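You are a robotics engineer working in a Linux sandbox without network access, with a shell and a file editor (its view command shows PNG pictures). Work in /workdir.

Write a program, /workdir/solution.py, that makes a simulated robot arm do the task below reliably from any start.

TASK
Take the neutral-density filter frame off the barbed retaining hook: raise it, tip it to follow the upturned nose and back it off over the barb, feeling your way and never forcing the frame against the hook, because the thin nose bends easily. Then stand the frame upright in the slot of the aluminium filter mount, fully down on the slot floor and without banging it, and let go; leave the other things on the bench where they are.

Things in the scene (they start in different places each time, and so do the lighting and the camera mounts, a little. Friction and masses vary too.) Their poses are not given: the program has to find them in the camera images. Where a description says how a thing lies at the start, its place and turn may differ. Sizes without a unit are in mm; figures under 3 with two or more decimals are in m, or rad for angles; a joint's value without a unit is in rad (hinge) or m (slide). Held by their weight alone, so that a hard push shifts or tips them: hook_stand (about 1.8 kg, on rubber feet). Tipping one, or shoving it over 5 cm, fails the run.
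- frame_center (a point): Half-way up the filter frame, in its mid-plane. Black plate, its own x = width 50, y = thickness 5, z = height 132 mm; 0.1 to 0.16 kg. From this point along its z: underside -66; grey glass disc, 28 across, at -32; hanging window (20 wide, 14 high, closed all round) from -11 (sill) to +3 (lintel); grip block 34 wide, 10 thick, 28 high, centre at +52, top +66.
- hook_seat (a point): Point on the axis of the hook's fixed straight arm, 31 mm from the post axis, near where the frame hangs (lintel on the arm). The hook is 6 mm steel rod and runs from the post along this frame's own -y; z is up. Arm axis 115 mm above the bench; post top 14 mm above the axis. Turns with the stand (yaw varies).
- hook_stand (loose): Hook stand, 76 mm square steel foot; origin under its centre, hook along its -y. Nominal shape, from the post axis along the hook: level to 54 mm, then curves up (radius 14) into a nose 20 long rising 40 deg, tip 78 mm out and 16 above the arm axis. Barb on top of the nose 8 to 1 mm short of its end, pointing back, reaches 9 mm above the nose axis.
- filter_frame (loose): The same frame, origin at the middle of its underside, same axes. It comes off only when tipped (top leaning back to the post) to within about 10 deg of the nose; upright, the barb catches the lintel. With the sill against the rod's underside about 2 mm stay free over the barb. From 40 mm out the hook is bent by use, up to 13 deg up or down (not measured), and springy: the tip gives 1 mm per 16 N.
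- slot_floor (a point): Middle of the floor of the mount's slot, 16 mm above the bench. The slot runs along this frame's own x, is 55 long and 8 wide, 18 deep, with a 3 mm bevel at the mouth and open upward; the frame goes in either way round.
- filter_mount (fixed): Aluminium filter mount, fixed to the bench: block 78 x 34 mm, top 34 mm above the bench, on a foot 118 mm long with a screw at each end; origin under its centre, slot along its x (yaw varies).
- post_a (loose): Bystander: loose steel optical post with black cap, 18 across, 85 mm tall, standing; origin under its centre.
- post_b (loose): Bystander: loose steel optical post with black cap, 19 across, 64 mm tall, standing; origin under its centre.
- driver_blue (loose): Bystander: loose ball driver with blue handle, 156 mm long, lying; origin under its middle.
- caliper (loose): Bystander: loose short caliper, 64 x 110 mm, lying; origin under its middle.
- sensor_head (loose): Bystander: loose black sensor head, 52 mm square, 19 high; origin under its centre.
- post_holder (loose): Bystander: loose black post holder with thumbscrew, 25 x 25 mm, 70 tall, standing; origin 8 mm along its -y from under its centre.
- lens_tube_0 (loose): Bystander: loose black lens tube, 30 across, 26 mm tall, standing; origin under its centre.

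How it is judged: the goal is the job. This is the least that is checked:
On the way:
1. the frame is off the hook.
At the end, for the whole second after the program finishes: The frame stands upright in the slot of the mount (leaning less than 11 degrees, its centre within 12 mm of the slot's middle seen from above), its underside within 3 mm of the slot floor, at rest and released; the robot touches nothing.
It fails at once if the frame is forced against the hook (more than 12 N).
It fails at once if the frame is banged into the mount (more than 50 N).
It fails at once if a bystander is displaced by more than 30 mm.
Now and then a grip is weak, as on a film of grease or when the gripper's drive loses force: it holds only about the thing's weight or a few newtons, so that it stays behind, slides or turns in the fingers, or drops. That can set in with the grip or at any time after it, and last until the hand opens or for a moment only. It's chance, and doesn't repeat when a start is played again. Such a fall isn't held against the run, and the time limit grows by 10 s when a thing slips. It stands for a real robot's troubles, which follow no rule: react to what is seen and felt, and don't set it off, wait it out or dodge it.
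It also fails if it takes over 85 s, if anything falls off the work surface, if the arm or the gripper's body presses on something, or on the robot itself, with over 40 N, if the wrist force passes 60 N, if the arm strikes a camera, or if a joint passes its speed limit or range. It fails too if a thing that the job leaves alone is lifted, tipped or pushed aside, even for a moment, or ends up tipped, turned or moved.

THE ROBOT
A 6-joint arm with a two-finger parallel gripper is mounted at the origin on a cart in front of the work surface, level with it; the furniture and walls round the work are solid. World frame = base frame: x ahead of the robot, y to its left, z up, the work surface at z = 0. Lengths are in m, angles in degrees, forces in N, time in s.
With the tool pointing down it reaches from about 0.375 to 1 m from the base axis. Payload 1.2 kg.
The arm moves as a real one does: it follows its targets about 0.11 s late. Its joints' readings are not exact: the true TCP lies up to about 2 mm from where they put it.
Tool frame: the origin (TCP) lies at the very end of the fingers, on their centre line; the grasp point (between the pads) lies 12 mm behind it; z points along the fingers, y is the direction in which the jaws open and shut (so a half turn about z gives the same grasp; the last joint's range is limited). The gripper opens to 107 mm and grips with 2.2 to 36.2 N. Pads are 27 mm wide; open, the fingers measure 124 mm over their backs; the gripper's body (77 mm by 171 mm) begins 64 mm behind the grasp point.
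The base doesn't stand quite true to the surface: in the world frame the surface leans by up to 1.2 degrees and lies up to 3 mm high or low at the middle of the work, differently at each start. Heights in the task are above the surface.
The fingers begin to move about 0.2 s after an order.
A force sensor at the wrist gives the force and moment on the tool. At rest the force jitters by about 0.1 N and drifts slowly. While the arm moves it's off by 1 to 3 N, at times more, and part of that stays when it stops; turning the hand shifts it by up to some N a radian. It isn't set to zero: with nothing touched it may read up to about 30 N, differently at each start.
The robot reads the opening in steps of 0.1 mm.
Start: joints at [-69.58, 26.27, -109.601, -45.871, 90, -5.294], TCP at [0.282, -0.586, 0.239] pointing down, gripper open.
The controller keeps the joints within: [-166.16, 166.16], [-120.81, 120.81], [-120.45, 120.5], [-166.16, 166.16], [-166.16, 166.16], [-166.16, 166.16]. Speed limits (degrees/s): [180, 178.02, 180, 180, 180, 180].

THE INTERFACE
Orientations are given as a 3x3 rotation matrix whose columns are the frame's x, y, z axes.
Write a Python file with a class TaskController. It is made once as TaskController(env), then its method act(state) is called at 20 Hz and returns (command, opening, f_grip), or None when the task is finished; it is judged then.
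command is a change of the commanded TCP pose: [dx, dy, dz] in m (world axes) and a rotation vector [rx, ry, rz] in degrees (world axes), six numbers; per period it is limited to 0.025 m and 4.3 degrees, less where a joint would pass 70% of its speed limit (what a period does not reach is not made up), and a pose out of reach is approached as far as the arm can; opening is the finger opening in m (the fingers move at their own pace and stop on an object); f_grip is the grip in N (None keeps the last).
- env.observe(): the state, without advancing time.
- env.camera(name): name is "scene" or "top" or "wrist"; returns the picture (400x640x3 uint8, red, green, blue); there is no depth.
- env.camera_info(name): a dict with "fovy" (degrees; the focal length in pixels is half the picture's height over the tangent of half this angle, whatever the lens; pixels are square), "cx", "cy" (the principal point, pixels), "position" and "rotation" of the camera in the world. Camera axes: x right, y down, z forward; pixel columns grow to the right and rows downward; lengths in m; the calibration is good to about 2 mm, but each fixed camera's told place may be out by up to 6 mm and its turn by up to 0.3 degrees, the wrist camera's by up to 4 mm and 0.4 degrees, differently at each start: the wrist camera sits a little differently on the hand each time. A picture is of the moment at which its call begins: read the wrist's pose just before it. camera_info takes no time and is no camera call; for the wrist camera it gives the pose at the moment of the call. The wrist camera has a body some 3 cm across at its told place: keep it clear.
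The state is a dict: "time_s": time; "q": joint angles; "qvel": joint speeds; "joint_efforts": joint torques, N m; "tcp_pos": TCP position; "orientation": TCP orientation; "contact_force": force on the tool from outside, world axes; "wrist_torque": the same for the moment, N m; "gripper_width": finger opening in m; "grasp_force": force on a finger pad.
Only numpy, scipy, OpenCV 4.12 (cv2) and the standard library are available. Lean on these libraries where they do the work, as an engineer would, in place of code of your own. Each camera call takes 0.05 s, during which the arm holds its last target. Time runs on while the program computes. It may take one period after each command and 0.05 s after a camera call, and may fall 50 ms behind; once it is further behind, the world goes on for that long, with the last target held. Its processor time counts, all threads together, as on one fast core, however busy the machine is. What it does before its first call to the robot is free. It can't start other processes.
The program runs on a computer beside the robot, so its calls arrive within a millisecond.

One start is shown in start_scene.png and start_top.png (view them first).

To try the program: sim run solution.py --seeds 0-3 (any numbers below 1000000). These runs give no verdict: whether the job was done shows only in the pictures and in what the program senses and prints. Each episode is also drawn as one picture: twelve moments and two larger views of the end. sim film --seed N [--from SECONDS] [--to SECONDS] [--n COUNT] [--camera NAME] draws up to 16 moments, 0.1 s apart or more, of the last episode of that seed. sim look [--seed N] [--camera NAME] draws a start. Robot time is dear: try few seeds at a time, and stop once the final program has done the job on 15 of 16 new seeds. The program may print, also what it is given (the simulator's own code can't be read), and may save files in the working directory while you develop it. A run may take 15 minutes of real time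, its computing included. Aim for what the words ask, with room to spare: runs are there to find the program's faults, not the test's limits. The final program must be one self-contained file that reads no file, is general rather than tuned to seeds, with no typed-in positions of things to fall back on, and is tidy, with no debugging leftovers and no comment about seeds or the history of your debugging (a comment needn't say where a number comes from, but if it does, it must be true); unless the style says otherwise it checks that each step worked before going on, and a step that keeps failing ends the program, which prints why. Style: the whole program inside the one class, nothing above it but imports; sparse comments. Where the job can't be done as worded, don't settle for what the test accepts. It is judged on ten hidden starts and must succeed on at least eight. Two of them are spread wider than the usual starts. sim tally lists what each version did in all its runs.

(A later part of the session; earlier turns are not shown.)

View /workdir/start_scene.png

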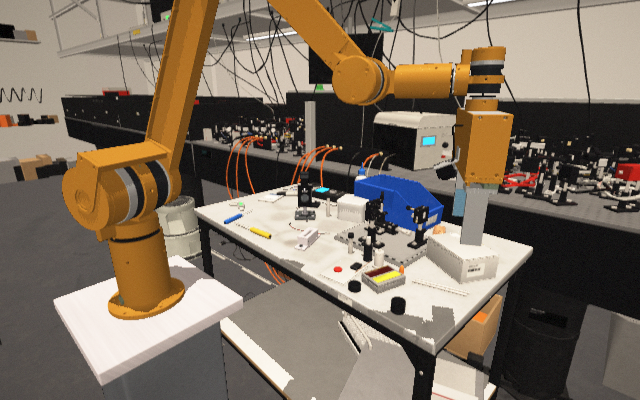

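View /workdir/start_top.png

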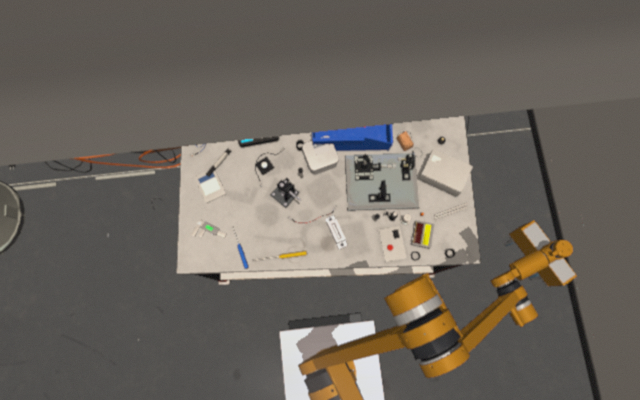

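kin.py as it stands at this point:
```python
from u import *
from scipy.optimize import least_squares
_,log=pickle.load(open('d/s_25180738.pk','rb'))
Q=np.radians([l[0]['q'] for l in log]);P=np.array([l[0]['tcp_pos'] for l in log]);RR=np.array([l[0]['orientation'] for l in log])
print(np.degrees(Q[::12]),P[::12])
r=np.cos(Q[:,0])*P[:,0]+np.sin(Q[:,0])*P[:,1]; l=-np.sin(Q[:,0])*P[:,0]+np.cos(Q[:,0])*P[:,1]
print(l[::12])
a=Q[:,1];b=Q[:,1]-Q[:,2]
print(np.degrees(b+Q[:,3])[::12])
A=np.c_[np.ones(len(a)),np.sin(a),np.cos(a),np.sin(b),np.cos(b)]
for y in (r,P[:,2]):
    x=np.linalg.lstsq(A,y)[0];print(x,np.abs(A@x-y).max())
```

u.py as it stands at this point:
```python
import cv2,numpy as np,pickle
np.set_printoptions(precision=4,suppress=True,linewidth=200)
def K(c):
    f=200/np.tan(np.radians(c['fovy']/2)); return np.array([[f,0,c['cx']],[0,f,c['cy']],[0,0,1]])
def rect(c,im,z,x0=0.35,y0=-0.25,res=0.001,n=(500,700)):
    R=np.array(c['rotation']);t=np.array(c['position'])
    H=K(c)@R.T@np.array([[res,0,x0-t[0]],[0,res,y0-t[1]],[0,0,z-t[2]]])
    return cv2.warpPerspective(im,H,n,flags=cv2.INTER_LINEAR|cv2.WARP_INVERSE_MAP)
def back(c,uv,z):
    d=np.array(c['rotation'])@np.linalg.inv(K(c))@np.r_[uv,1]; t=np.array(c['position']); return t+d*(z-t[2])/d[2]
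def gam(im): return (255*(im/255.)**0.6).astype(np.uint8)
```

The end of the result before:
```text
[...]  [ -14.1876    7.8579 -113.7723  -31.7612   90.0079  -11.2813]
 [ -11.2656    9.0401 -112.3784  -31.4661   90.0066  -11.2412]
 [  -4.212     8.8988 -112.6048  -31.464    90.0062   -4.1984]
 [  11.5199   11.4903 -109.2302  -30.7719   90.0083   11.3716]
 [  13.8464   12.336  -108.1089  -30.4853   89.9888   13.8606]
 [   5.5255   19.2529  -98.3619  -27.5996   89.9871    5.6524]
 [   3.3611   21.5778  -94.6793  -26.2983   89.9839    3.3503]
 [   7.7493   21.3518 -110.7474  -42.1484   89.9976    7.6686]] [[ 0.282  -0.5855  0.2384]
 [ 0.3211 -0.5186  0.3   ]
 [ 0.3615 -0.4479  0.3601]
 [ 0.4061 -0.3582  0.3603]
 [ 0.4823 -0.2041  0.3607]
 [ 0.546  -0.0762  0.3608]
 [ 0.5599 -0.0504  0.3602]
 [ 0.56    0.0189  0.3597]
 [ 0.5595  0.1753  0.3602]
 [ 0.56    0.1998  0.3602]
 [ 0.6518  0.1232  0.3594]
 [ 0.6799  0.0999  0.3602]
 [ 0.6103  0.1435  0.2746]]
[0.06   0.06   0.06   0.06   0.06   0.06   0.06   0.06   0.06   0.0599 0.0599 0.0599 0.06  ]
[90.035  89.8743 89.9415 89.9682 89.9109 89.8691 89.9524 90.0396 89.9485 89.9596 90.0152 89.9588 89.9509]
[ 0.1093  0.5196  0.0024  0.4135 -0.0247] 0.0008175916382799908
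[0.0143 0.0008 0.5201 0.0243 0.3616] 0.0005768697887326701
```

```bash
cd /workdir; cat >> kin.py <<'E'
c=b+Q[:,3]
def f(x):
    L1,L2,e,r0,z0,u,v=x
    return np.r_[r0+L1*np.sin(a)+L2*np.sin(b)+e*np.cos(b)+u*np.sin(c)+v*np.cos(c)-r, z0+L1*np.cos(a)+L2*np.cos(b)-e*np.sin(b)+u*np.cos(c)-v*np.sin(c)-P[:,2]]
s=least_squares(f,[.5,.4,0,0,0,.1,.3]);print(s.x,np.abs(s.fun).max())
E
python3 kin.py | tail -1
```

```text
[ 0.5184  0.3792 -0.      0.      0.2636  0.1538  0.2178] 7.782743893791633e-09
```

```bash
cd /workdir; cat >> base.txt <<'E'
    def ori(s,yaw,tilt):
        return Rot.from_euler('ZY',[yaw,tilt],degrees=True).as_matrix()@np.diag([1.,-1,-1])
    def view(s,target,yaw,tilt,d,uv=(0.05,-0.08)):
        R=s.ori(yaw,tilt); c=s.env.camera_info('wrist'); st=s.env.observe(); R0=np.array(st['orientation'])
        t=R0.T@(c['position']-st['tcp_pos']); Rc=R0.T@c['rotation']
        p=np.array(target)-R@(t+Rc@np.array([uv[0],uv[1],1])*d)
        yield from s.move(p,R); yield from s.wait(8); s.shot()
        print(round(s.st['time_s'],2),p,s.st['q'],s.st['tcp_pos']-s.p,s.st['contact_force'])
E
cat base.txt > p2.py; cat >> p2.py <<'E'
class TaskController(Base):
    tag='c'
    def run(s):
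        S,h,M,m={'25180738':((.505,.205),-50,(.557,-.016),0),'20640906':((.543,.238),-87,(.558,-.06),5)}[s.id]
        yield from s.move(np.array([0.42,-0.45,0.42]),s.down(-40))
        for p,y in (([0.6,-0.15,0.42],0),([0.6,0.05,0.42],0),([0.6,0.28,0.42],0),([0.72,0.15,0.42],0)):
            yield from s.move(np.array(p),s.down(y)); yield from s.wait(4); s.shot()
        d=np.array([np.cos(np.radians(h)),np.sin(np.radians(h))])
        T=np.r_[S+d*0.04,0.125]
        yield from s.view(T,h+90,15,0.29)
        yield from s.view(T,h+90,55,0.26)
        yield from s.view(T,h+60,45,0.27)
        yield from s.view(T,h+120,45,0.27)
        yield from s.move(s.p+[0,0,0.1],s.R)
        yield from s.view(np.r_[M,0.03],m,20,0.33)
        yield from s.view(np.r_[M,0.03],m,20,0.25)
        yield from s.view(np.r_[M,0.03],m+40,25,0.28)
E
sim run p2.py --seeds 1-2; python3 -c "
from u import *
for i in ('25180738','20640906'):
    sh,_=pickle.load(open(f'd/c_{i}.pk','rb'))
    a=[cv2.resize(gam(s[3]),None,fx=1.5,fy=1.5,interpolation=cv2.INTER_CUBIC) for s in sh[4:]+sh[1:2]]
    cv2.imwrite(f'm{i[:2]}.png',np.vstack([np.hstack(a[k:k+2]) for k in (0,2,4,6)])[...,::-1])"
```

View /workdir/m25.png

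View /workdir/m20.png

```text
seed 1: ran (20.7 s)
  peaks (forces smoothed over 0.04 s; joint_speed as a share of its limit): {'wrist_N': 1.26, 'joint_speed': 0.39}
  printed:
    8.85 [0.5471 0.1762 0.2516] [  14.2909   21.2832 -109.6057  -27.39     83.5656  -24.951 ] [ 0.0002 -0.0001  0.0005] [ 1.0379 -5.0042 -2.5781]
    10.4 [0.5868 0.2075 0.2013] [ 19.6373  44.6949 -73.9888  24.481   73.4543 -12.0266] [ 0.0001 -0.0003  0.0006] [ 1.1191 -4.9325 -2.9922]
    11.75 [0.59   0.1745 0.2168] [ 10.7014  39.0724 -80.2989  15.5579  90.4916   0.4956] [ 0.0001 -0.0001  0.0005] [ 1.3138 -5.071  -2.9211]
    13.85 [0.5602 0.2258 0.2168] [ 26.3456  33.9682 -93.8857  -1.9878  60.7916 -34.0369] [ 0.0001  0.     -0.0001] [ 0.9162 -4.883  -3.1203]
    16.9 [ 0.6027 -0.0231  0.1891] [  -7.0224   30.094  -104.4391  -24.722    87.6026   -6.6193] [0.0001 0.0001 0.0002] [ 1.1106 -5.1524 -2.5509]
    17.8 [ 0.5606 -0.0272  0.1208] [  -7.8564   33.2189 -114.187   -37.6522   87.3249   -7.3974] [0.0004 0.     0.0003] [ 0.9626 -5.1093 -2.7911]
    19.35 [ 0.5858 -0.0044  0.1443] [  -0.4943   33.212  -110.0589  -33.7871   74.0973  -37.7284] [ 0.     -0.0003  0.0004] [ 0.9445 -5.0788 -2.8733]
    25180738
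seed 2: ran (20.2 s)
  peaks (forces smoothed over 0.04 s; joint_speed as a share of its limit): {'wrist_N': 1.25, 'joint_speed': 0.4}
  printed:
    8.8 [0.5592 0.1897 0.2516] [  12.0348   22.6467 -106.6127  -24.5536   92.311     8.7306] [ 0.0002 -0.0001  0.0009] [-0.2249 -2.2886 -8.6337]
    10.35 [0.6098 0.1908 0.2013] [ 10.0286  47.0626 -68.5019  29.1117  95.7288   4.0497] [-0.     0.     0.001] [-0.3851 -2.1333 -8.8493]
    11.7 [0.5925 0.1625 0.2168] [  2.5274  35.7209 -88.2908   6.9354 110.3809  21.8693] [ 0.0002 -0.0004  0.0006] [-0.1976 -2.1392 -8.7836]
    13.8 [0.5996 0.2214 0.2168] [ 18.3544  41.177  -76.4767  16.3751  79.71   -10.4799] [ 0.0001 -0.0002  0.    ] [-0.3429 -2.1936 -8.7863]
    16.4 [ 0.6042 -0.0631  0.1891] [  -9.8285   30.3545 -104.0796  -25.1447   84.9844  -13.982 ] [ 0.0001 -0.0001  0.0008] [ 0.001  -1.9961 -8.6977]
    17.3 [ 0.5625 -0.0708  0.1208] [ -11.1328   33.5678 -113.6467  -38.0513   84.5581  -15.2378] [0.0004 0.0001 0.0007] [-0.3601 -1.9787 -8.6795]
    18.85 [ 0.5856 -0.046   0.1443] [  -3.6504   33.1136 -111.8074  -37.852    71.5537  -45.8412] [ 0.0001 -0.0004  0.0006] [-0.3016 -2.1518 -8.8228]
    20640906
seed 1 drawn, picture: /workdir/pics/film_7_1.png
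seed 2 drawn, picture: /workdir/pics/film_7_2.png
2 run
```

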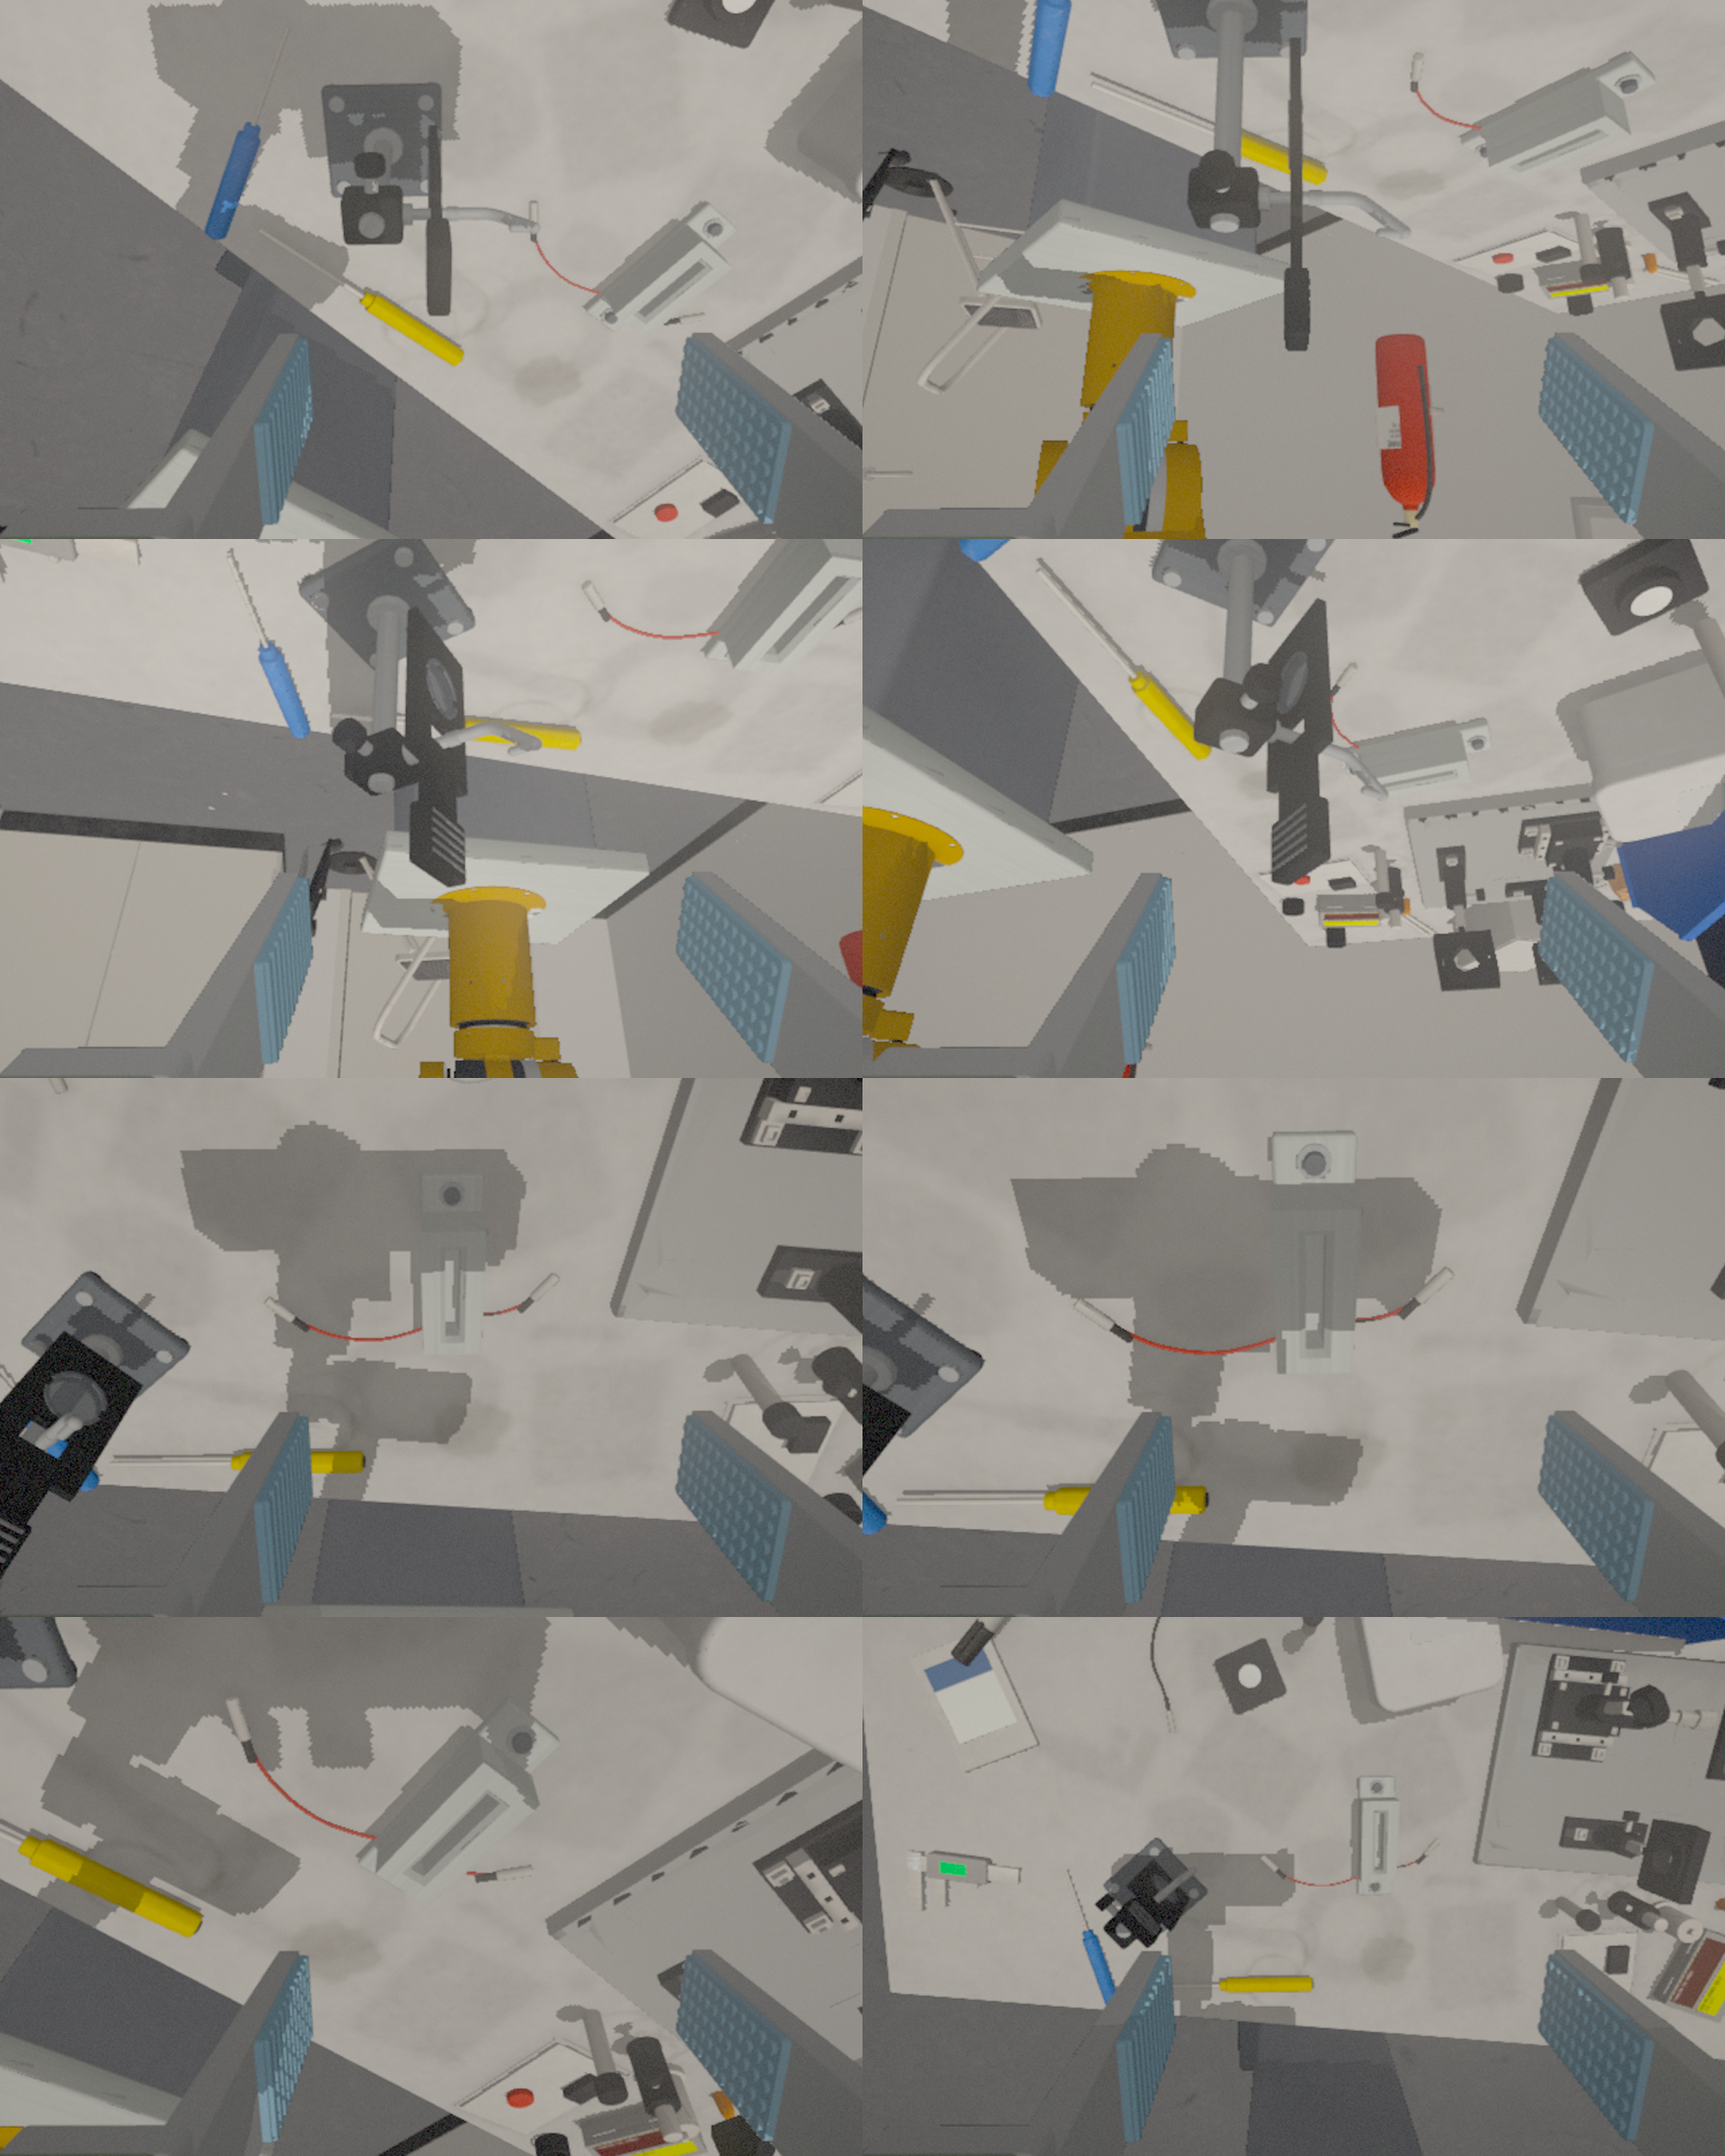

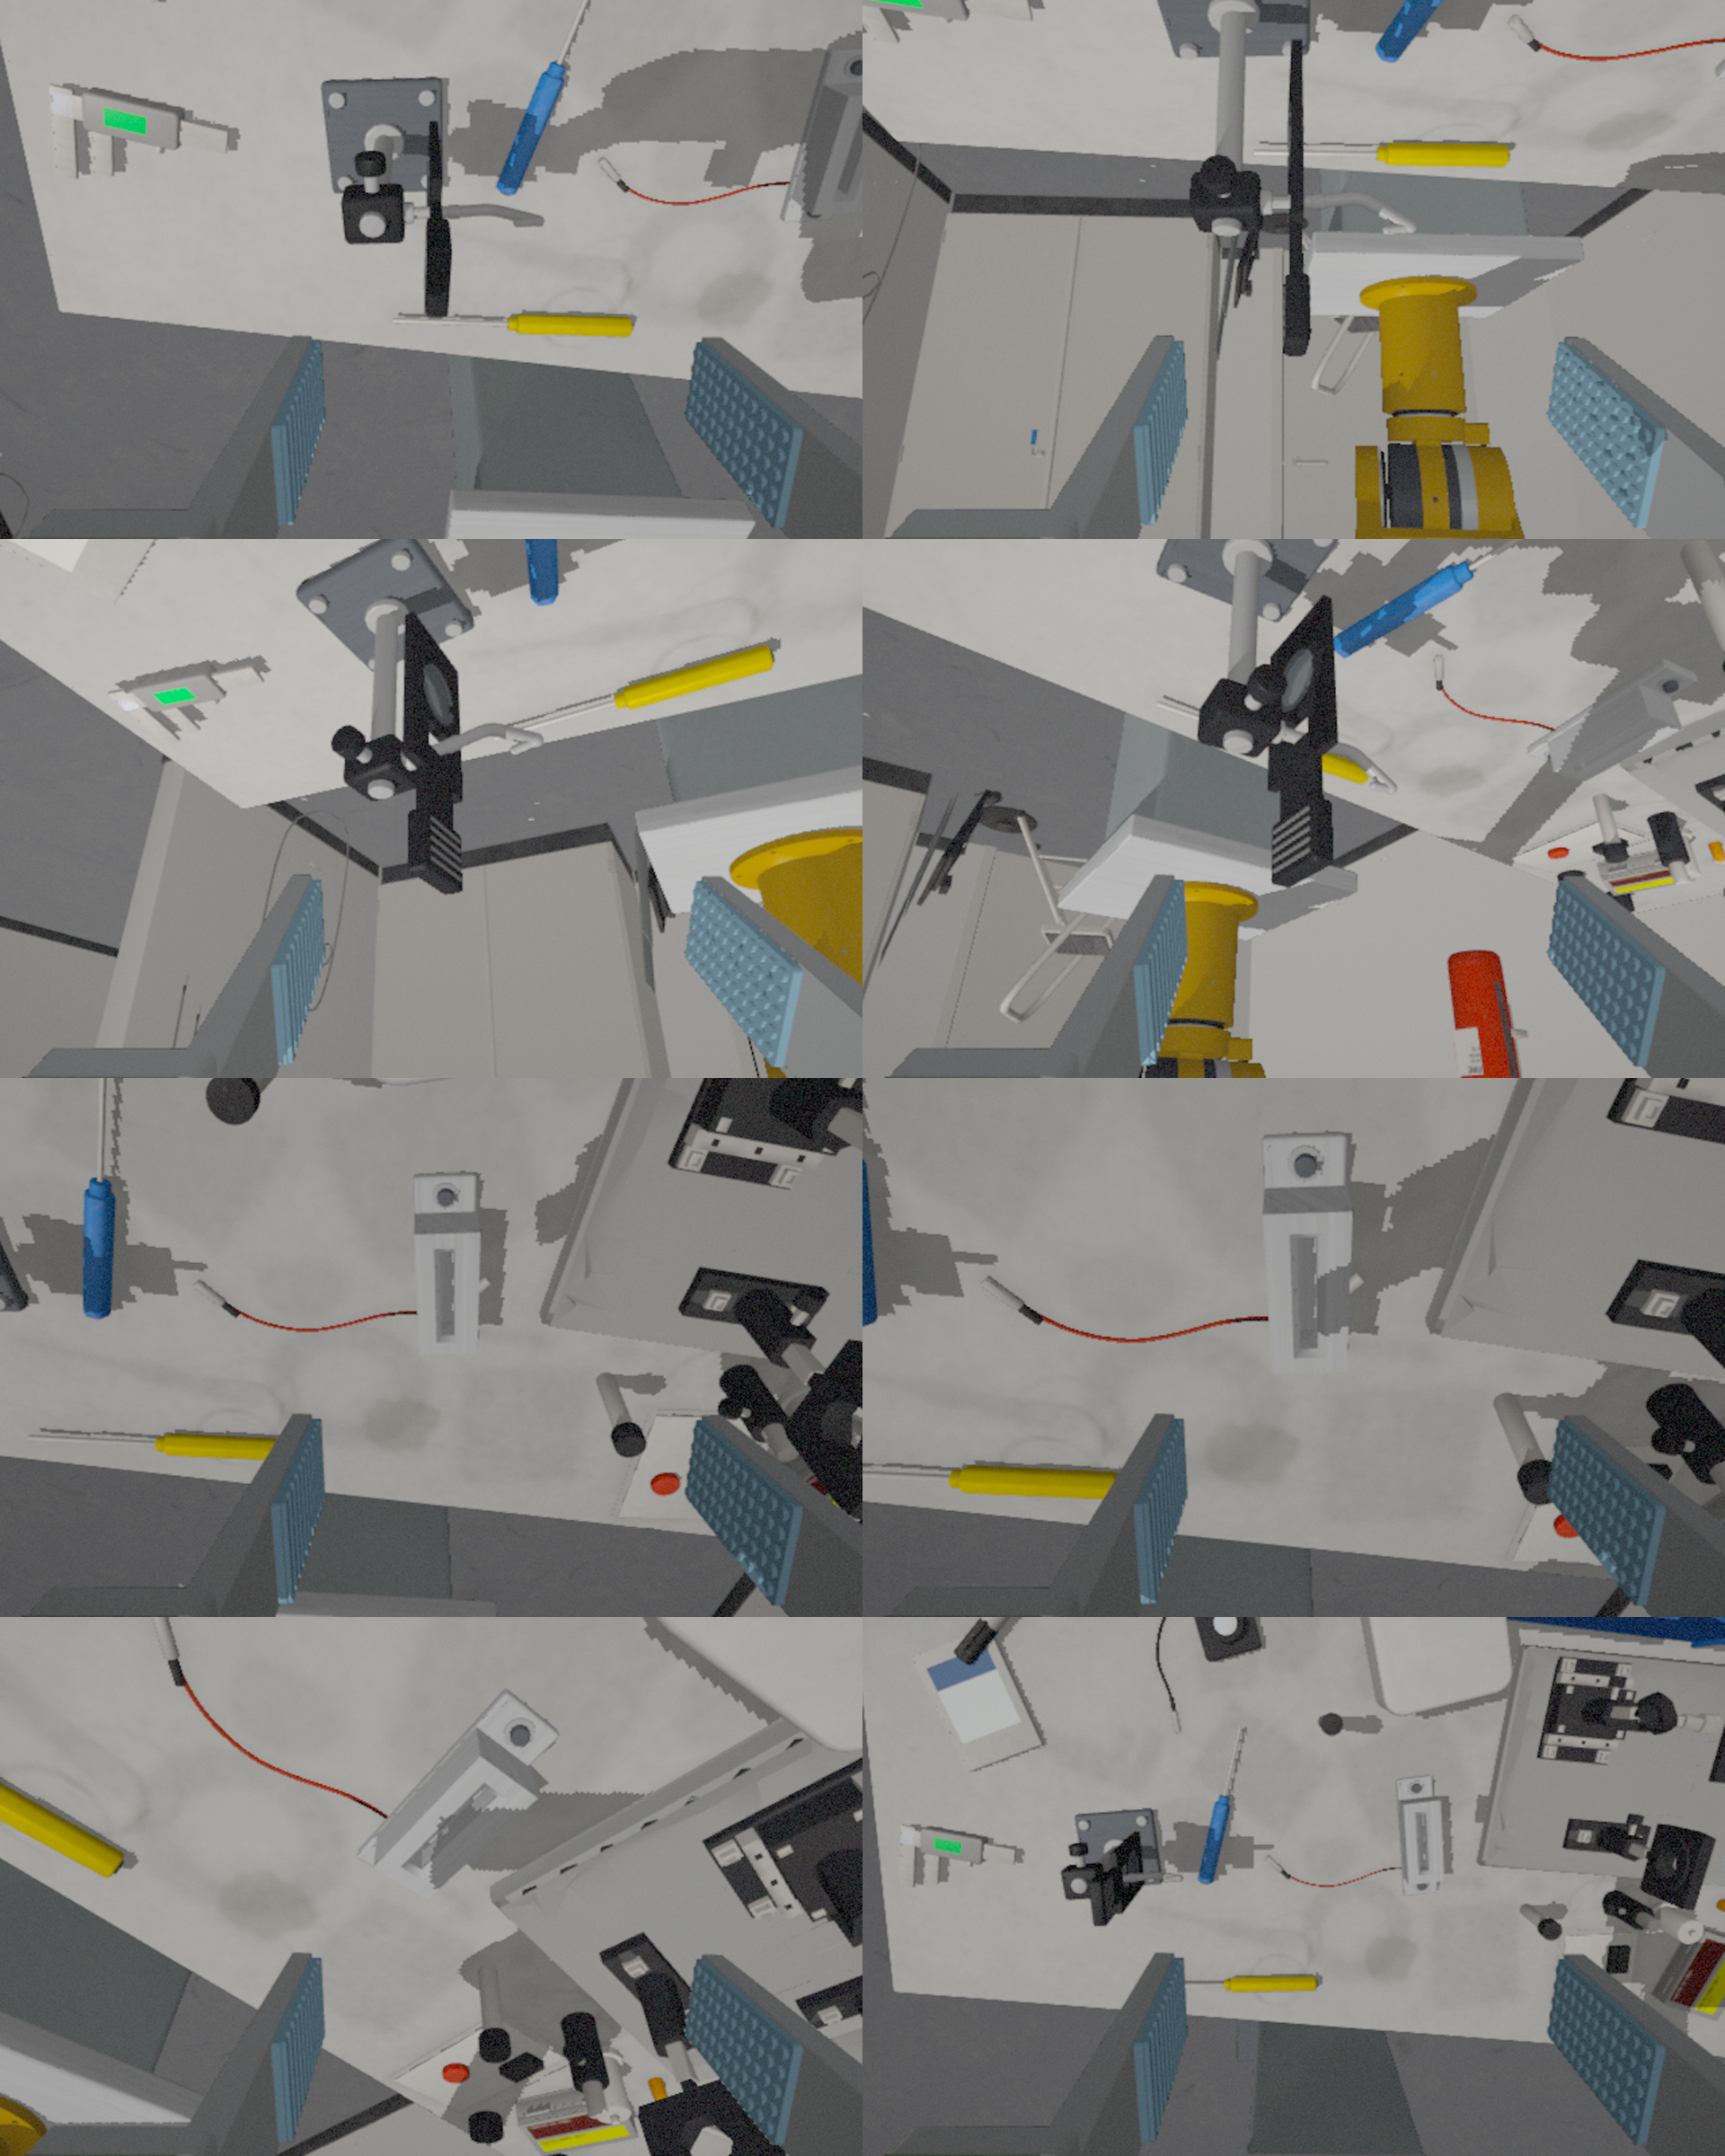

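```bash
cd /workdir; cat > z.py <<'E'
from u import *
def plane(c,im,o,a,b,n,res=0.0002):
    R=np.array(c['rotation']);t=np.array(c['position'])
    H=K(c)@R.T@np.c_[np.array(a)*res,np.array(b)*res,np.array(o)-t]
    return cv2.warpPerspective(im,H,n,flags=cv2.INTER_CUBIC|cv2.WARP_INVERSE_MAP)
def grid(im,st=50):
    im=im.copy(); im[::st,::4]=(255,0,0); im[::4,::st]=(255,0,0); return im
if __name__=='__main__':
  rows=[]
  for i,S,h in (('25180738',(.505,.205),-50),('20640906',(.543,.238),-87)):
    sh,_=pickle.load(open(f'd/c_{i}.pk','rb'))
    d=np.array([np.cos(np.radians(h)),np.sin(np.radians(h)),0]); x=np.array([-d[1],d[0],0]); S=np.r_[S,0]
    a=plane(sh[5][1],gam(sh[5][3]),S-d*.03+[0,0,.19],d,[0,0,-1],(600,800))
    b=plane(sh[6][1],gam(sh[6][3]),S+d*.0335-x*.04+[0,0,.19],x,[0,0,-1],(400,800))
    c=plane(sh[4][1],gam(sh[4][3]),S-d*.05-x*.08+[0,0,.01],d,x,(500,800))
    e=plane(sh[4][1],gam(sh[4][3]),S-d*.03-x*.08+[0,0,.129],d,x,(400,800))
    rows.append(np.hstack([grid(k) for k in (a,b,c,e)]))
  cv2.imwrite('m.png',np.vstack(rows)[...,::-1])
  rows=[]
  for i,M,h in (('25180738',(.557,-.016),0),('20640906',(.558,-.06),5)):
    sh,_=pickle.load(open(f'd/c_{i}.pk','rb'))
    x=np.array([np.cos(np.radians(h)),np.sin(np.radians(h)),0]); y=np.array([-x[1],x[0],0]); S=np.r_[M,0]
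    for k in (1,9,10):
      rows.append(np.hstack([grid(plane(sh[k][1],cv2.normalize(gam(sh[k][3]),None,-150,300,cv2.NORM_MINMAX),S-x*.08+y*.03+[0,0,z],x,-y,(800,300))) for z in (.034,.008)]))
  cv2.imwrite('m2.png',np.vstack(rows)[...,::-1])
E
python3 z.py
```

View /workdir/m.png

View /workdir/m2.png

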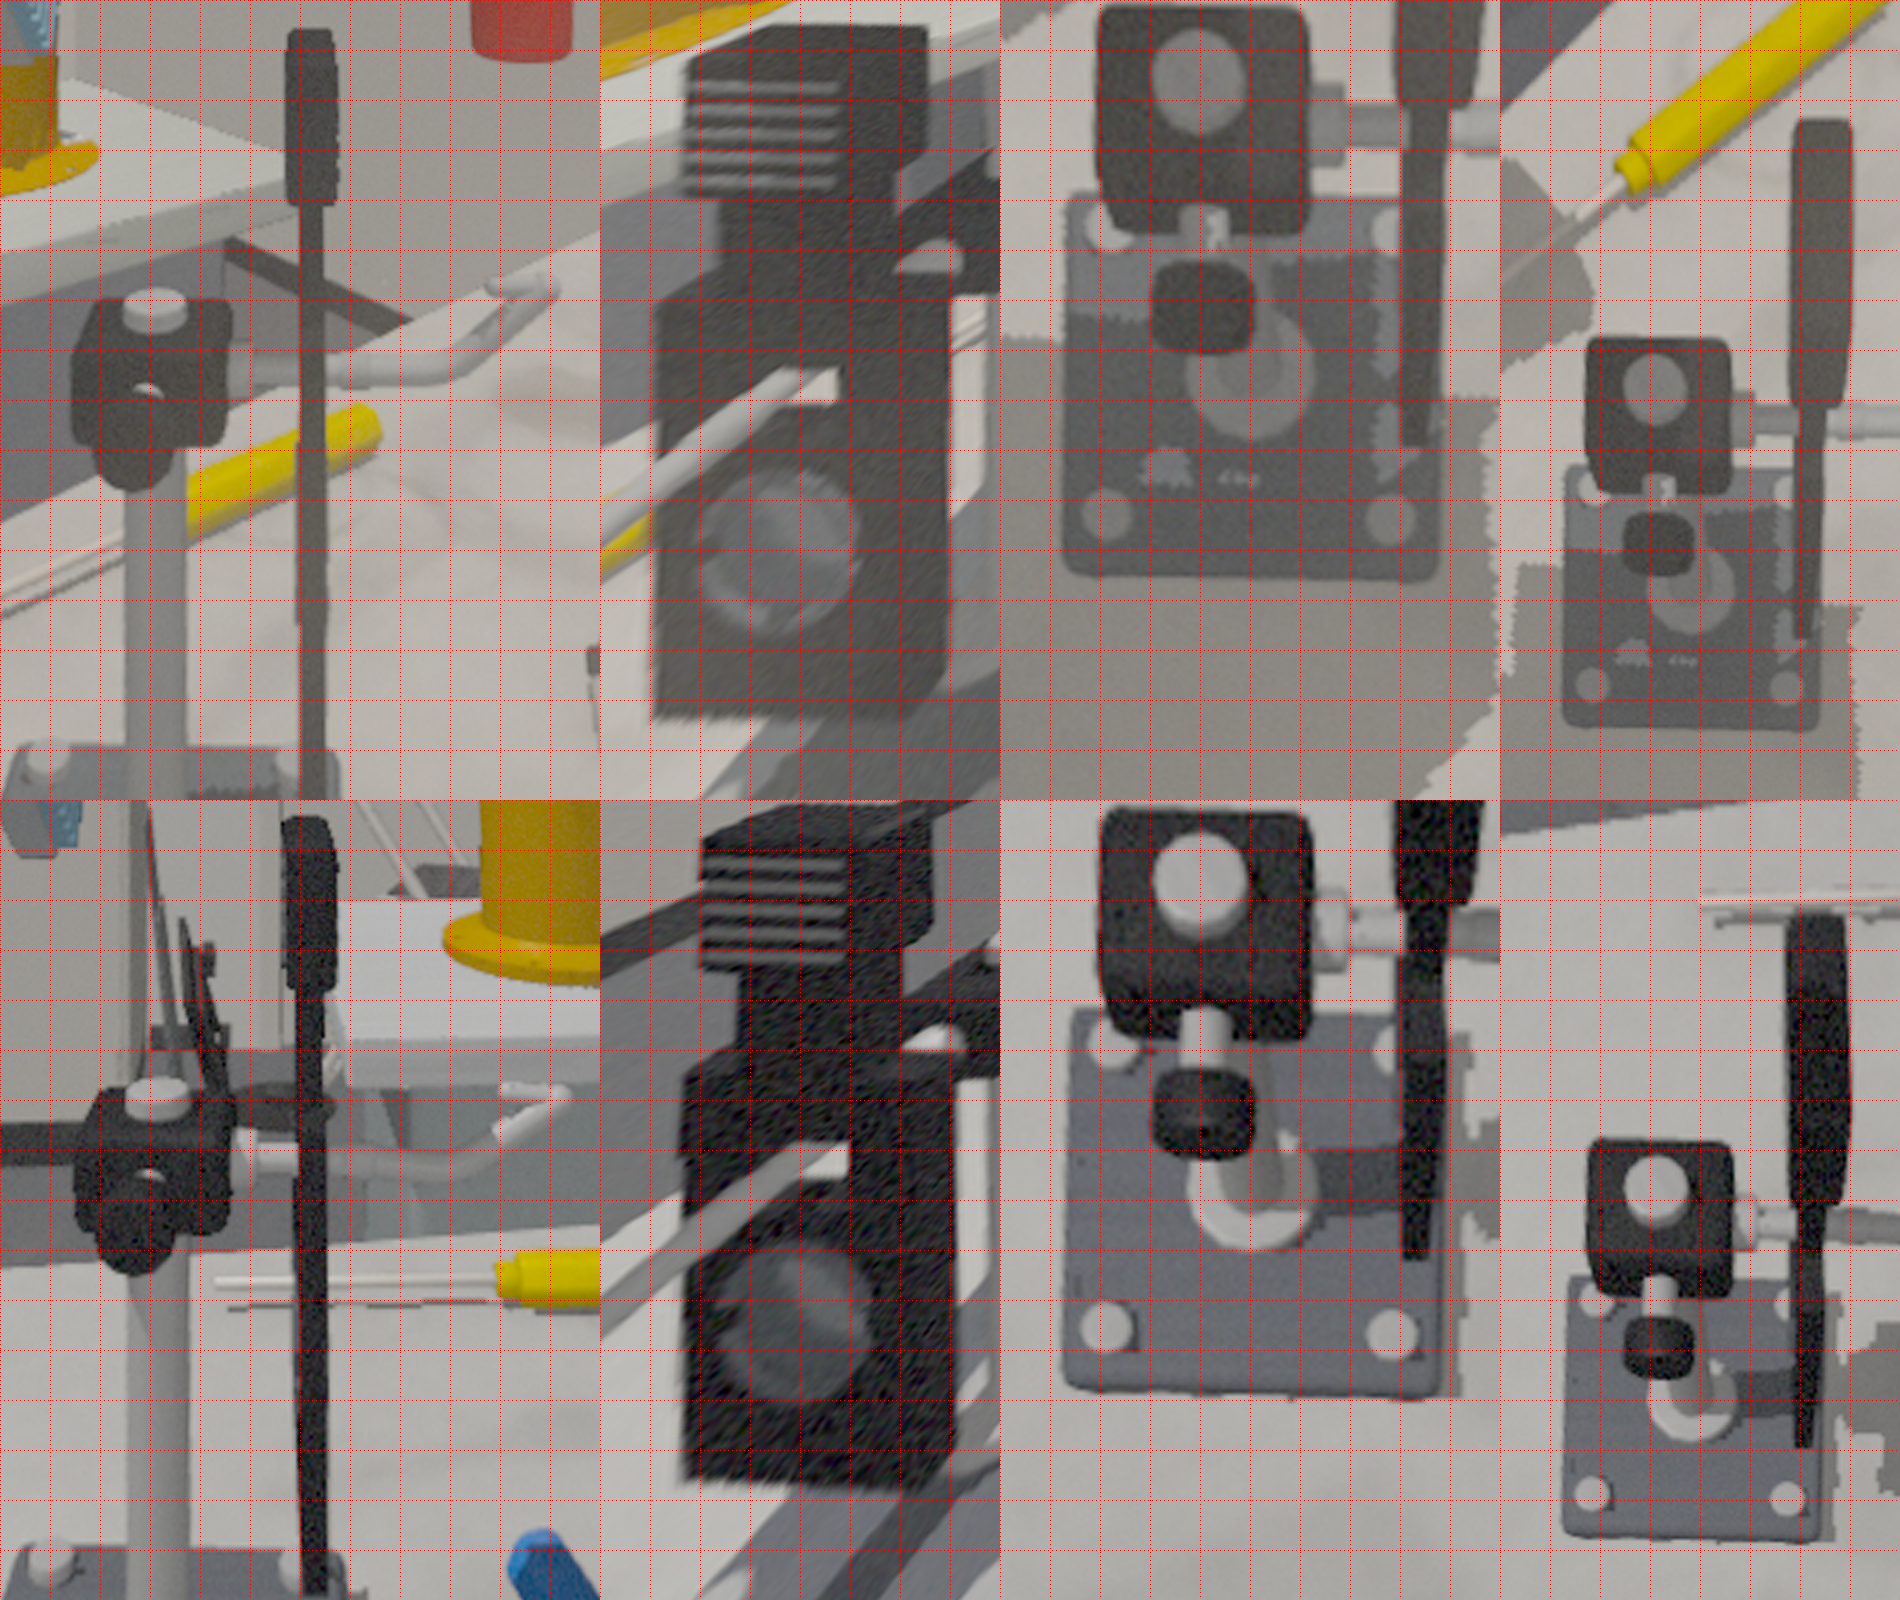

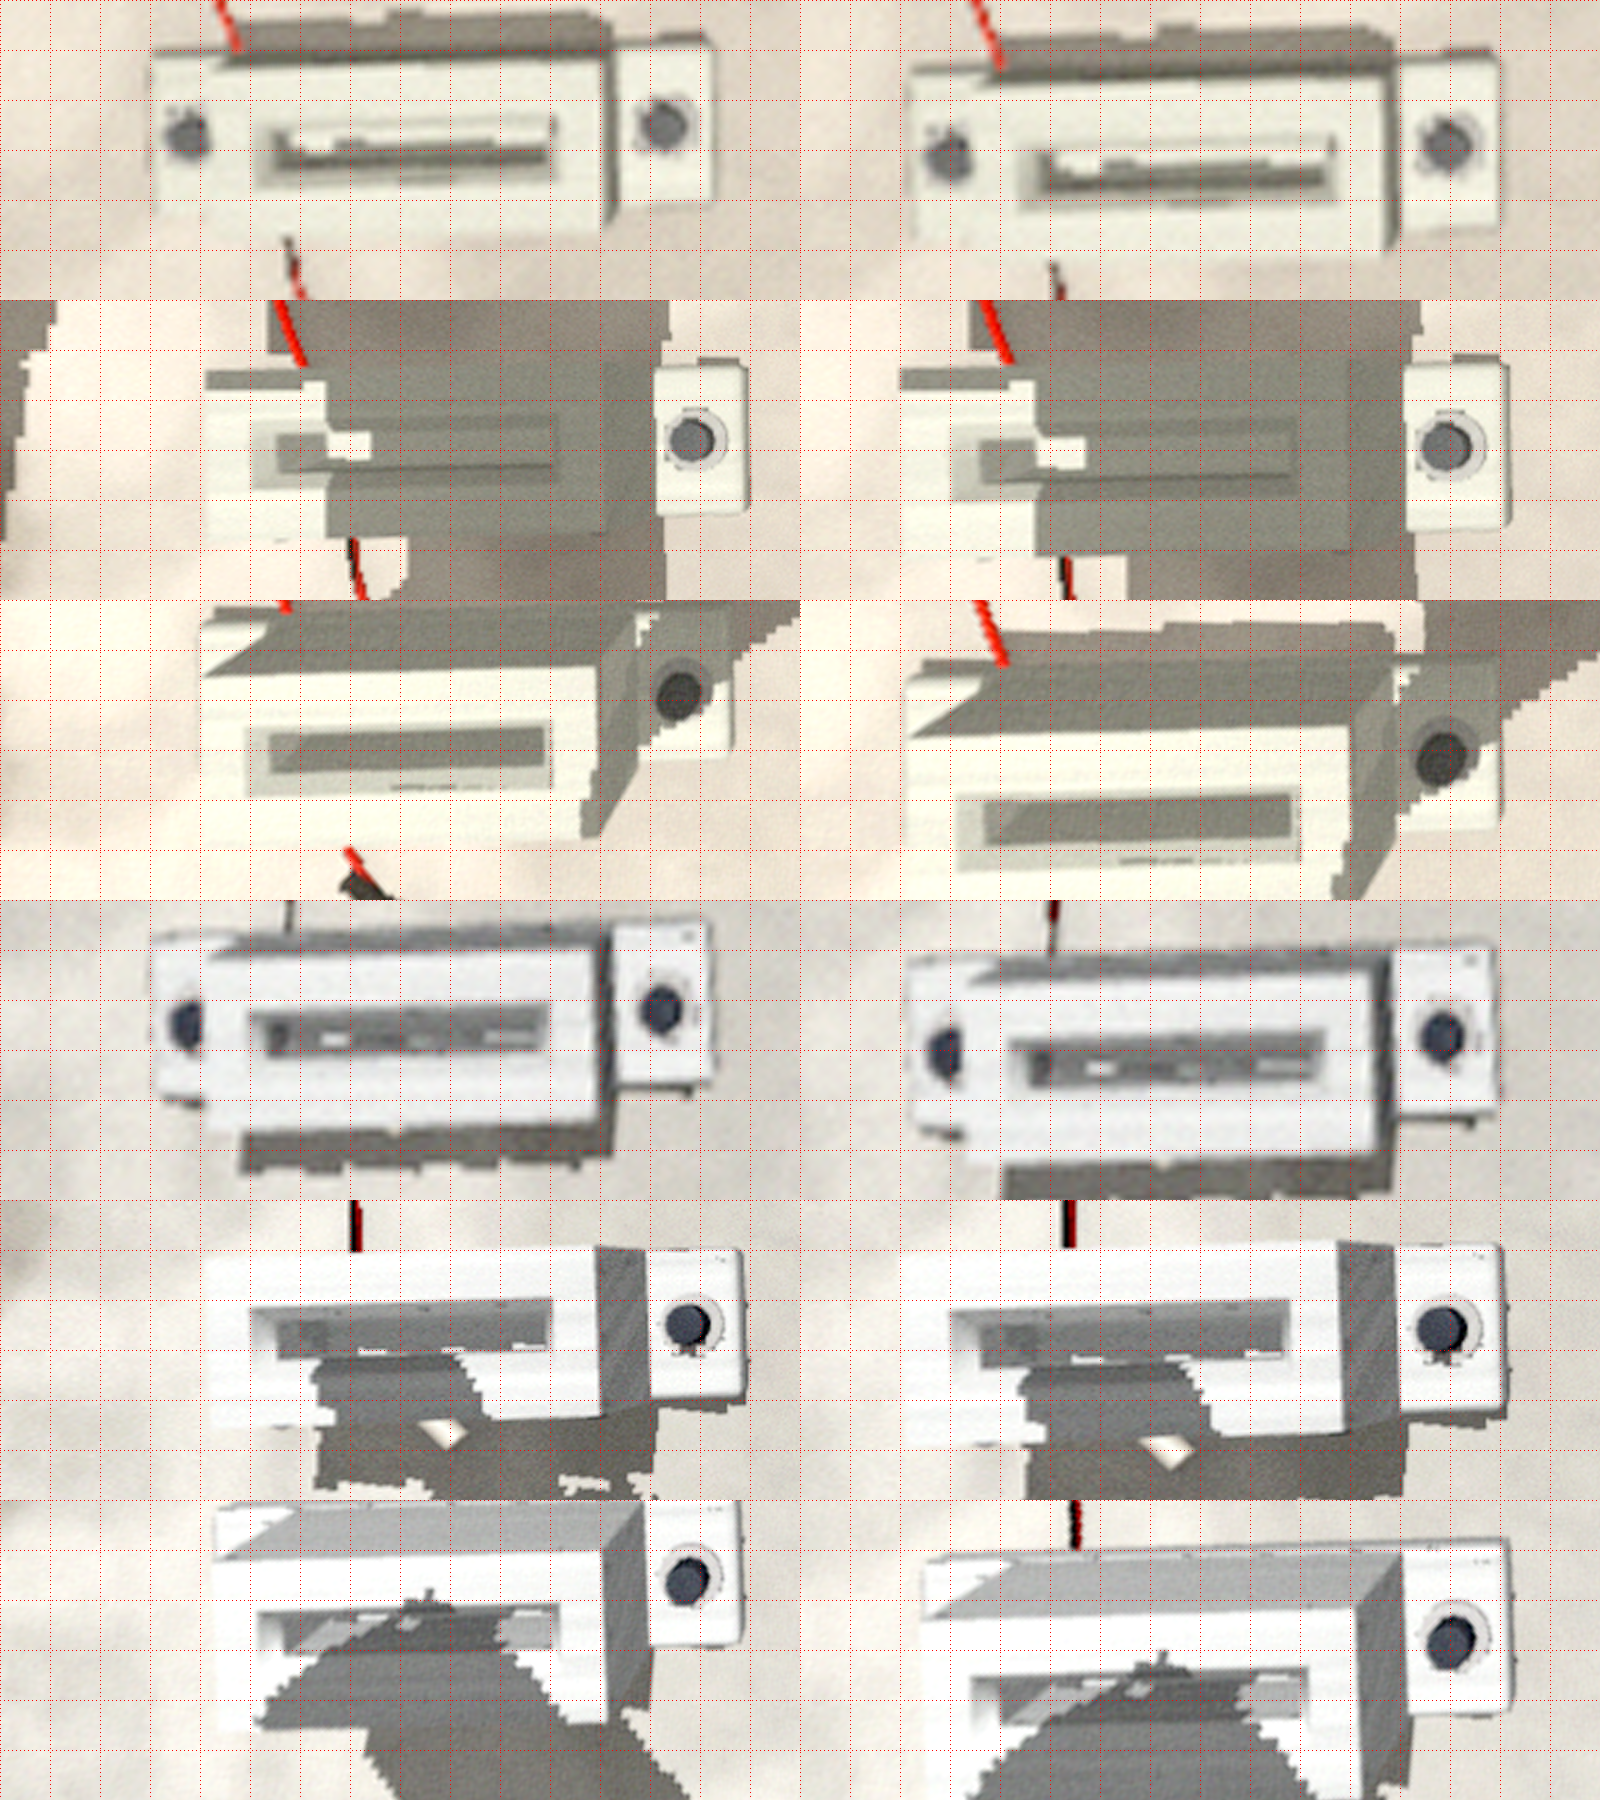

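```bash
cd /workdir; python3 -c "
from z import *
rows=[]
for i in ('25180738','20640906','19572134','24639141'):
    sh,_=pickle.load(open(f'd/s_{i}.pk','rb'))
    for n,c,st,im in sh[2:4]:
        R=np.array(st['orientation']); print(i,c['fovy'],c['cx'],c['cy'],R.T@(c['position']-st['tcp_pos']),(R.T@c['rotation'])[:,2],st['gripper_width'])
sh,_=pickle.load(open('d/c_25180738.pk','rb'))
a=cv2.resize(gam(sh[5][3])[230:,100:],None,fx=3.5,fy=3.5,interpolation=cv2.INTER_CUBIC)
n,c,st,im=sh[5];R=np.array(st['orientation'])
for y in (-.0534,.0534):
  for x in (-.0135,.0135):
    for z in (0,-.024):
      q=K(c)@np.array(c['rotation']).T@(st['tcp_pos']+R@[x,y,z]-c['position']);q=(q[:2]/q[2]-[100,230]+.5)*3.5
      cv2.circle(a,tuple(q.astype(int)),3,(255,0,0),-1)
sh,_=pickle.load(open('d/s_25180738.pk','rb'))
b=cv2.resize(gam(sh[4][3])[230:,100:],None,fx=3.5,fy=3.5,interpolation=cv2.INTER_CUBIC);print(sh[4][2]['gripper_width'])
cv2.imwrite('m.png',np.vstack([a,b])[...,::-1])
"
```

View /workdir/m.png

```text
25180738 48.95404477265867 312.99441794226334 196.18665571172642 [ 0.0785 -0.0238 -0.159 ] [-0.2799  0.0006  0.96  ] 0.10676400000000001
25180738 48.95404477265867 312.99441794226334 196.18665571172642 [ 0.0785 -0.0238 -0.159 ] [-0.2799  0.0006  0.96  ] 0.10676400000000001
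20640906 48.95404477265867 312.99441794226334 196.18665571172642 [ 0.0785 -0.0238 -0.159 ] [-0.2799  0.0006  0.96  ] 0.10676400000000001
20640906 48.95404477265867 312.99441794226334 196.18665571172642 [ 0.0785 -0.0238 -0.159 ] [-0.2799  0.0006  0.96  ] 0.10676400000000001
19572134 48.95404477265867 312.99441794226334 196.18665571172642 [ 0.0785 -0.0238 -0.159 ] [-0.2799  0.0006  0.96  ] 0.10676400000000001
19572134 48.95404477265867 312.99441794226334 196.18665571172642 [ 0.0785 -0.0238 -0.159 ] [-0.2799  0.0006  0.96  ] 0.10676400000000001
24639141 48.95404477265867 312.99441794226334 196.18665571172642 [ 0.0785 -0.0238 -0.159 ] [-0.2799  0.0006  0.96  ] 0.10676400000000001
24639141 48.95404477265867 312.99441794226334 196.18665571172642 [ 0.0785 -0.0238 -0.159 ] [-0.2799  0.0006  0.96  ] 0.10676400000000001
0.000492
```

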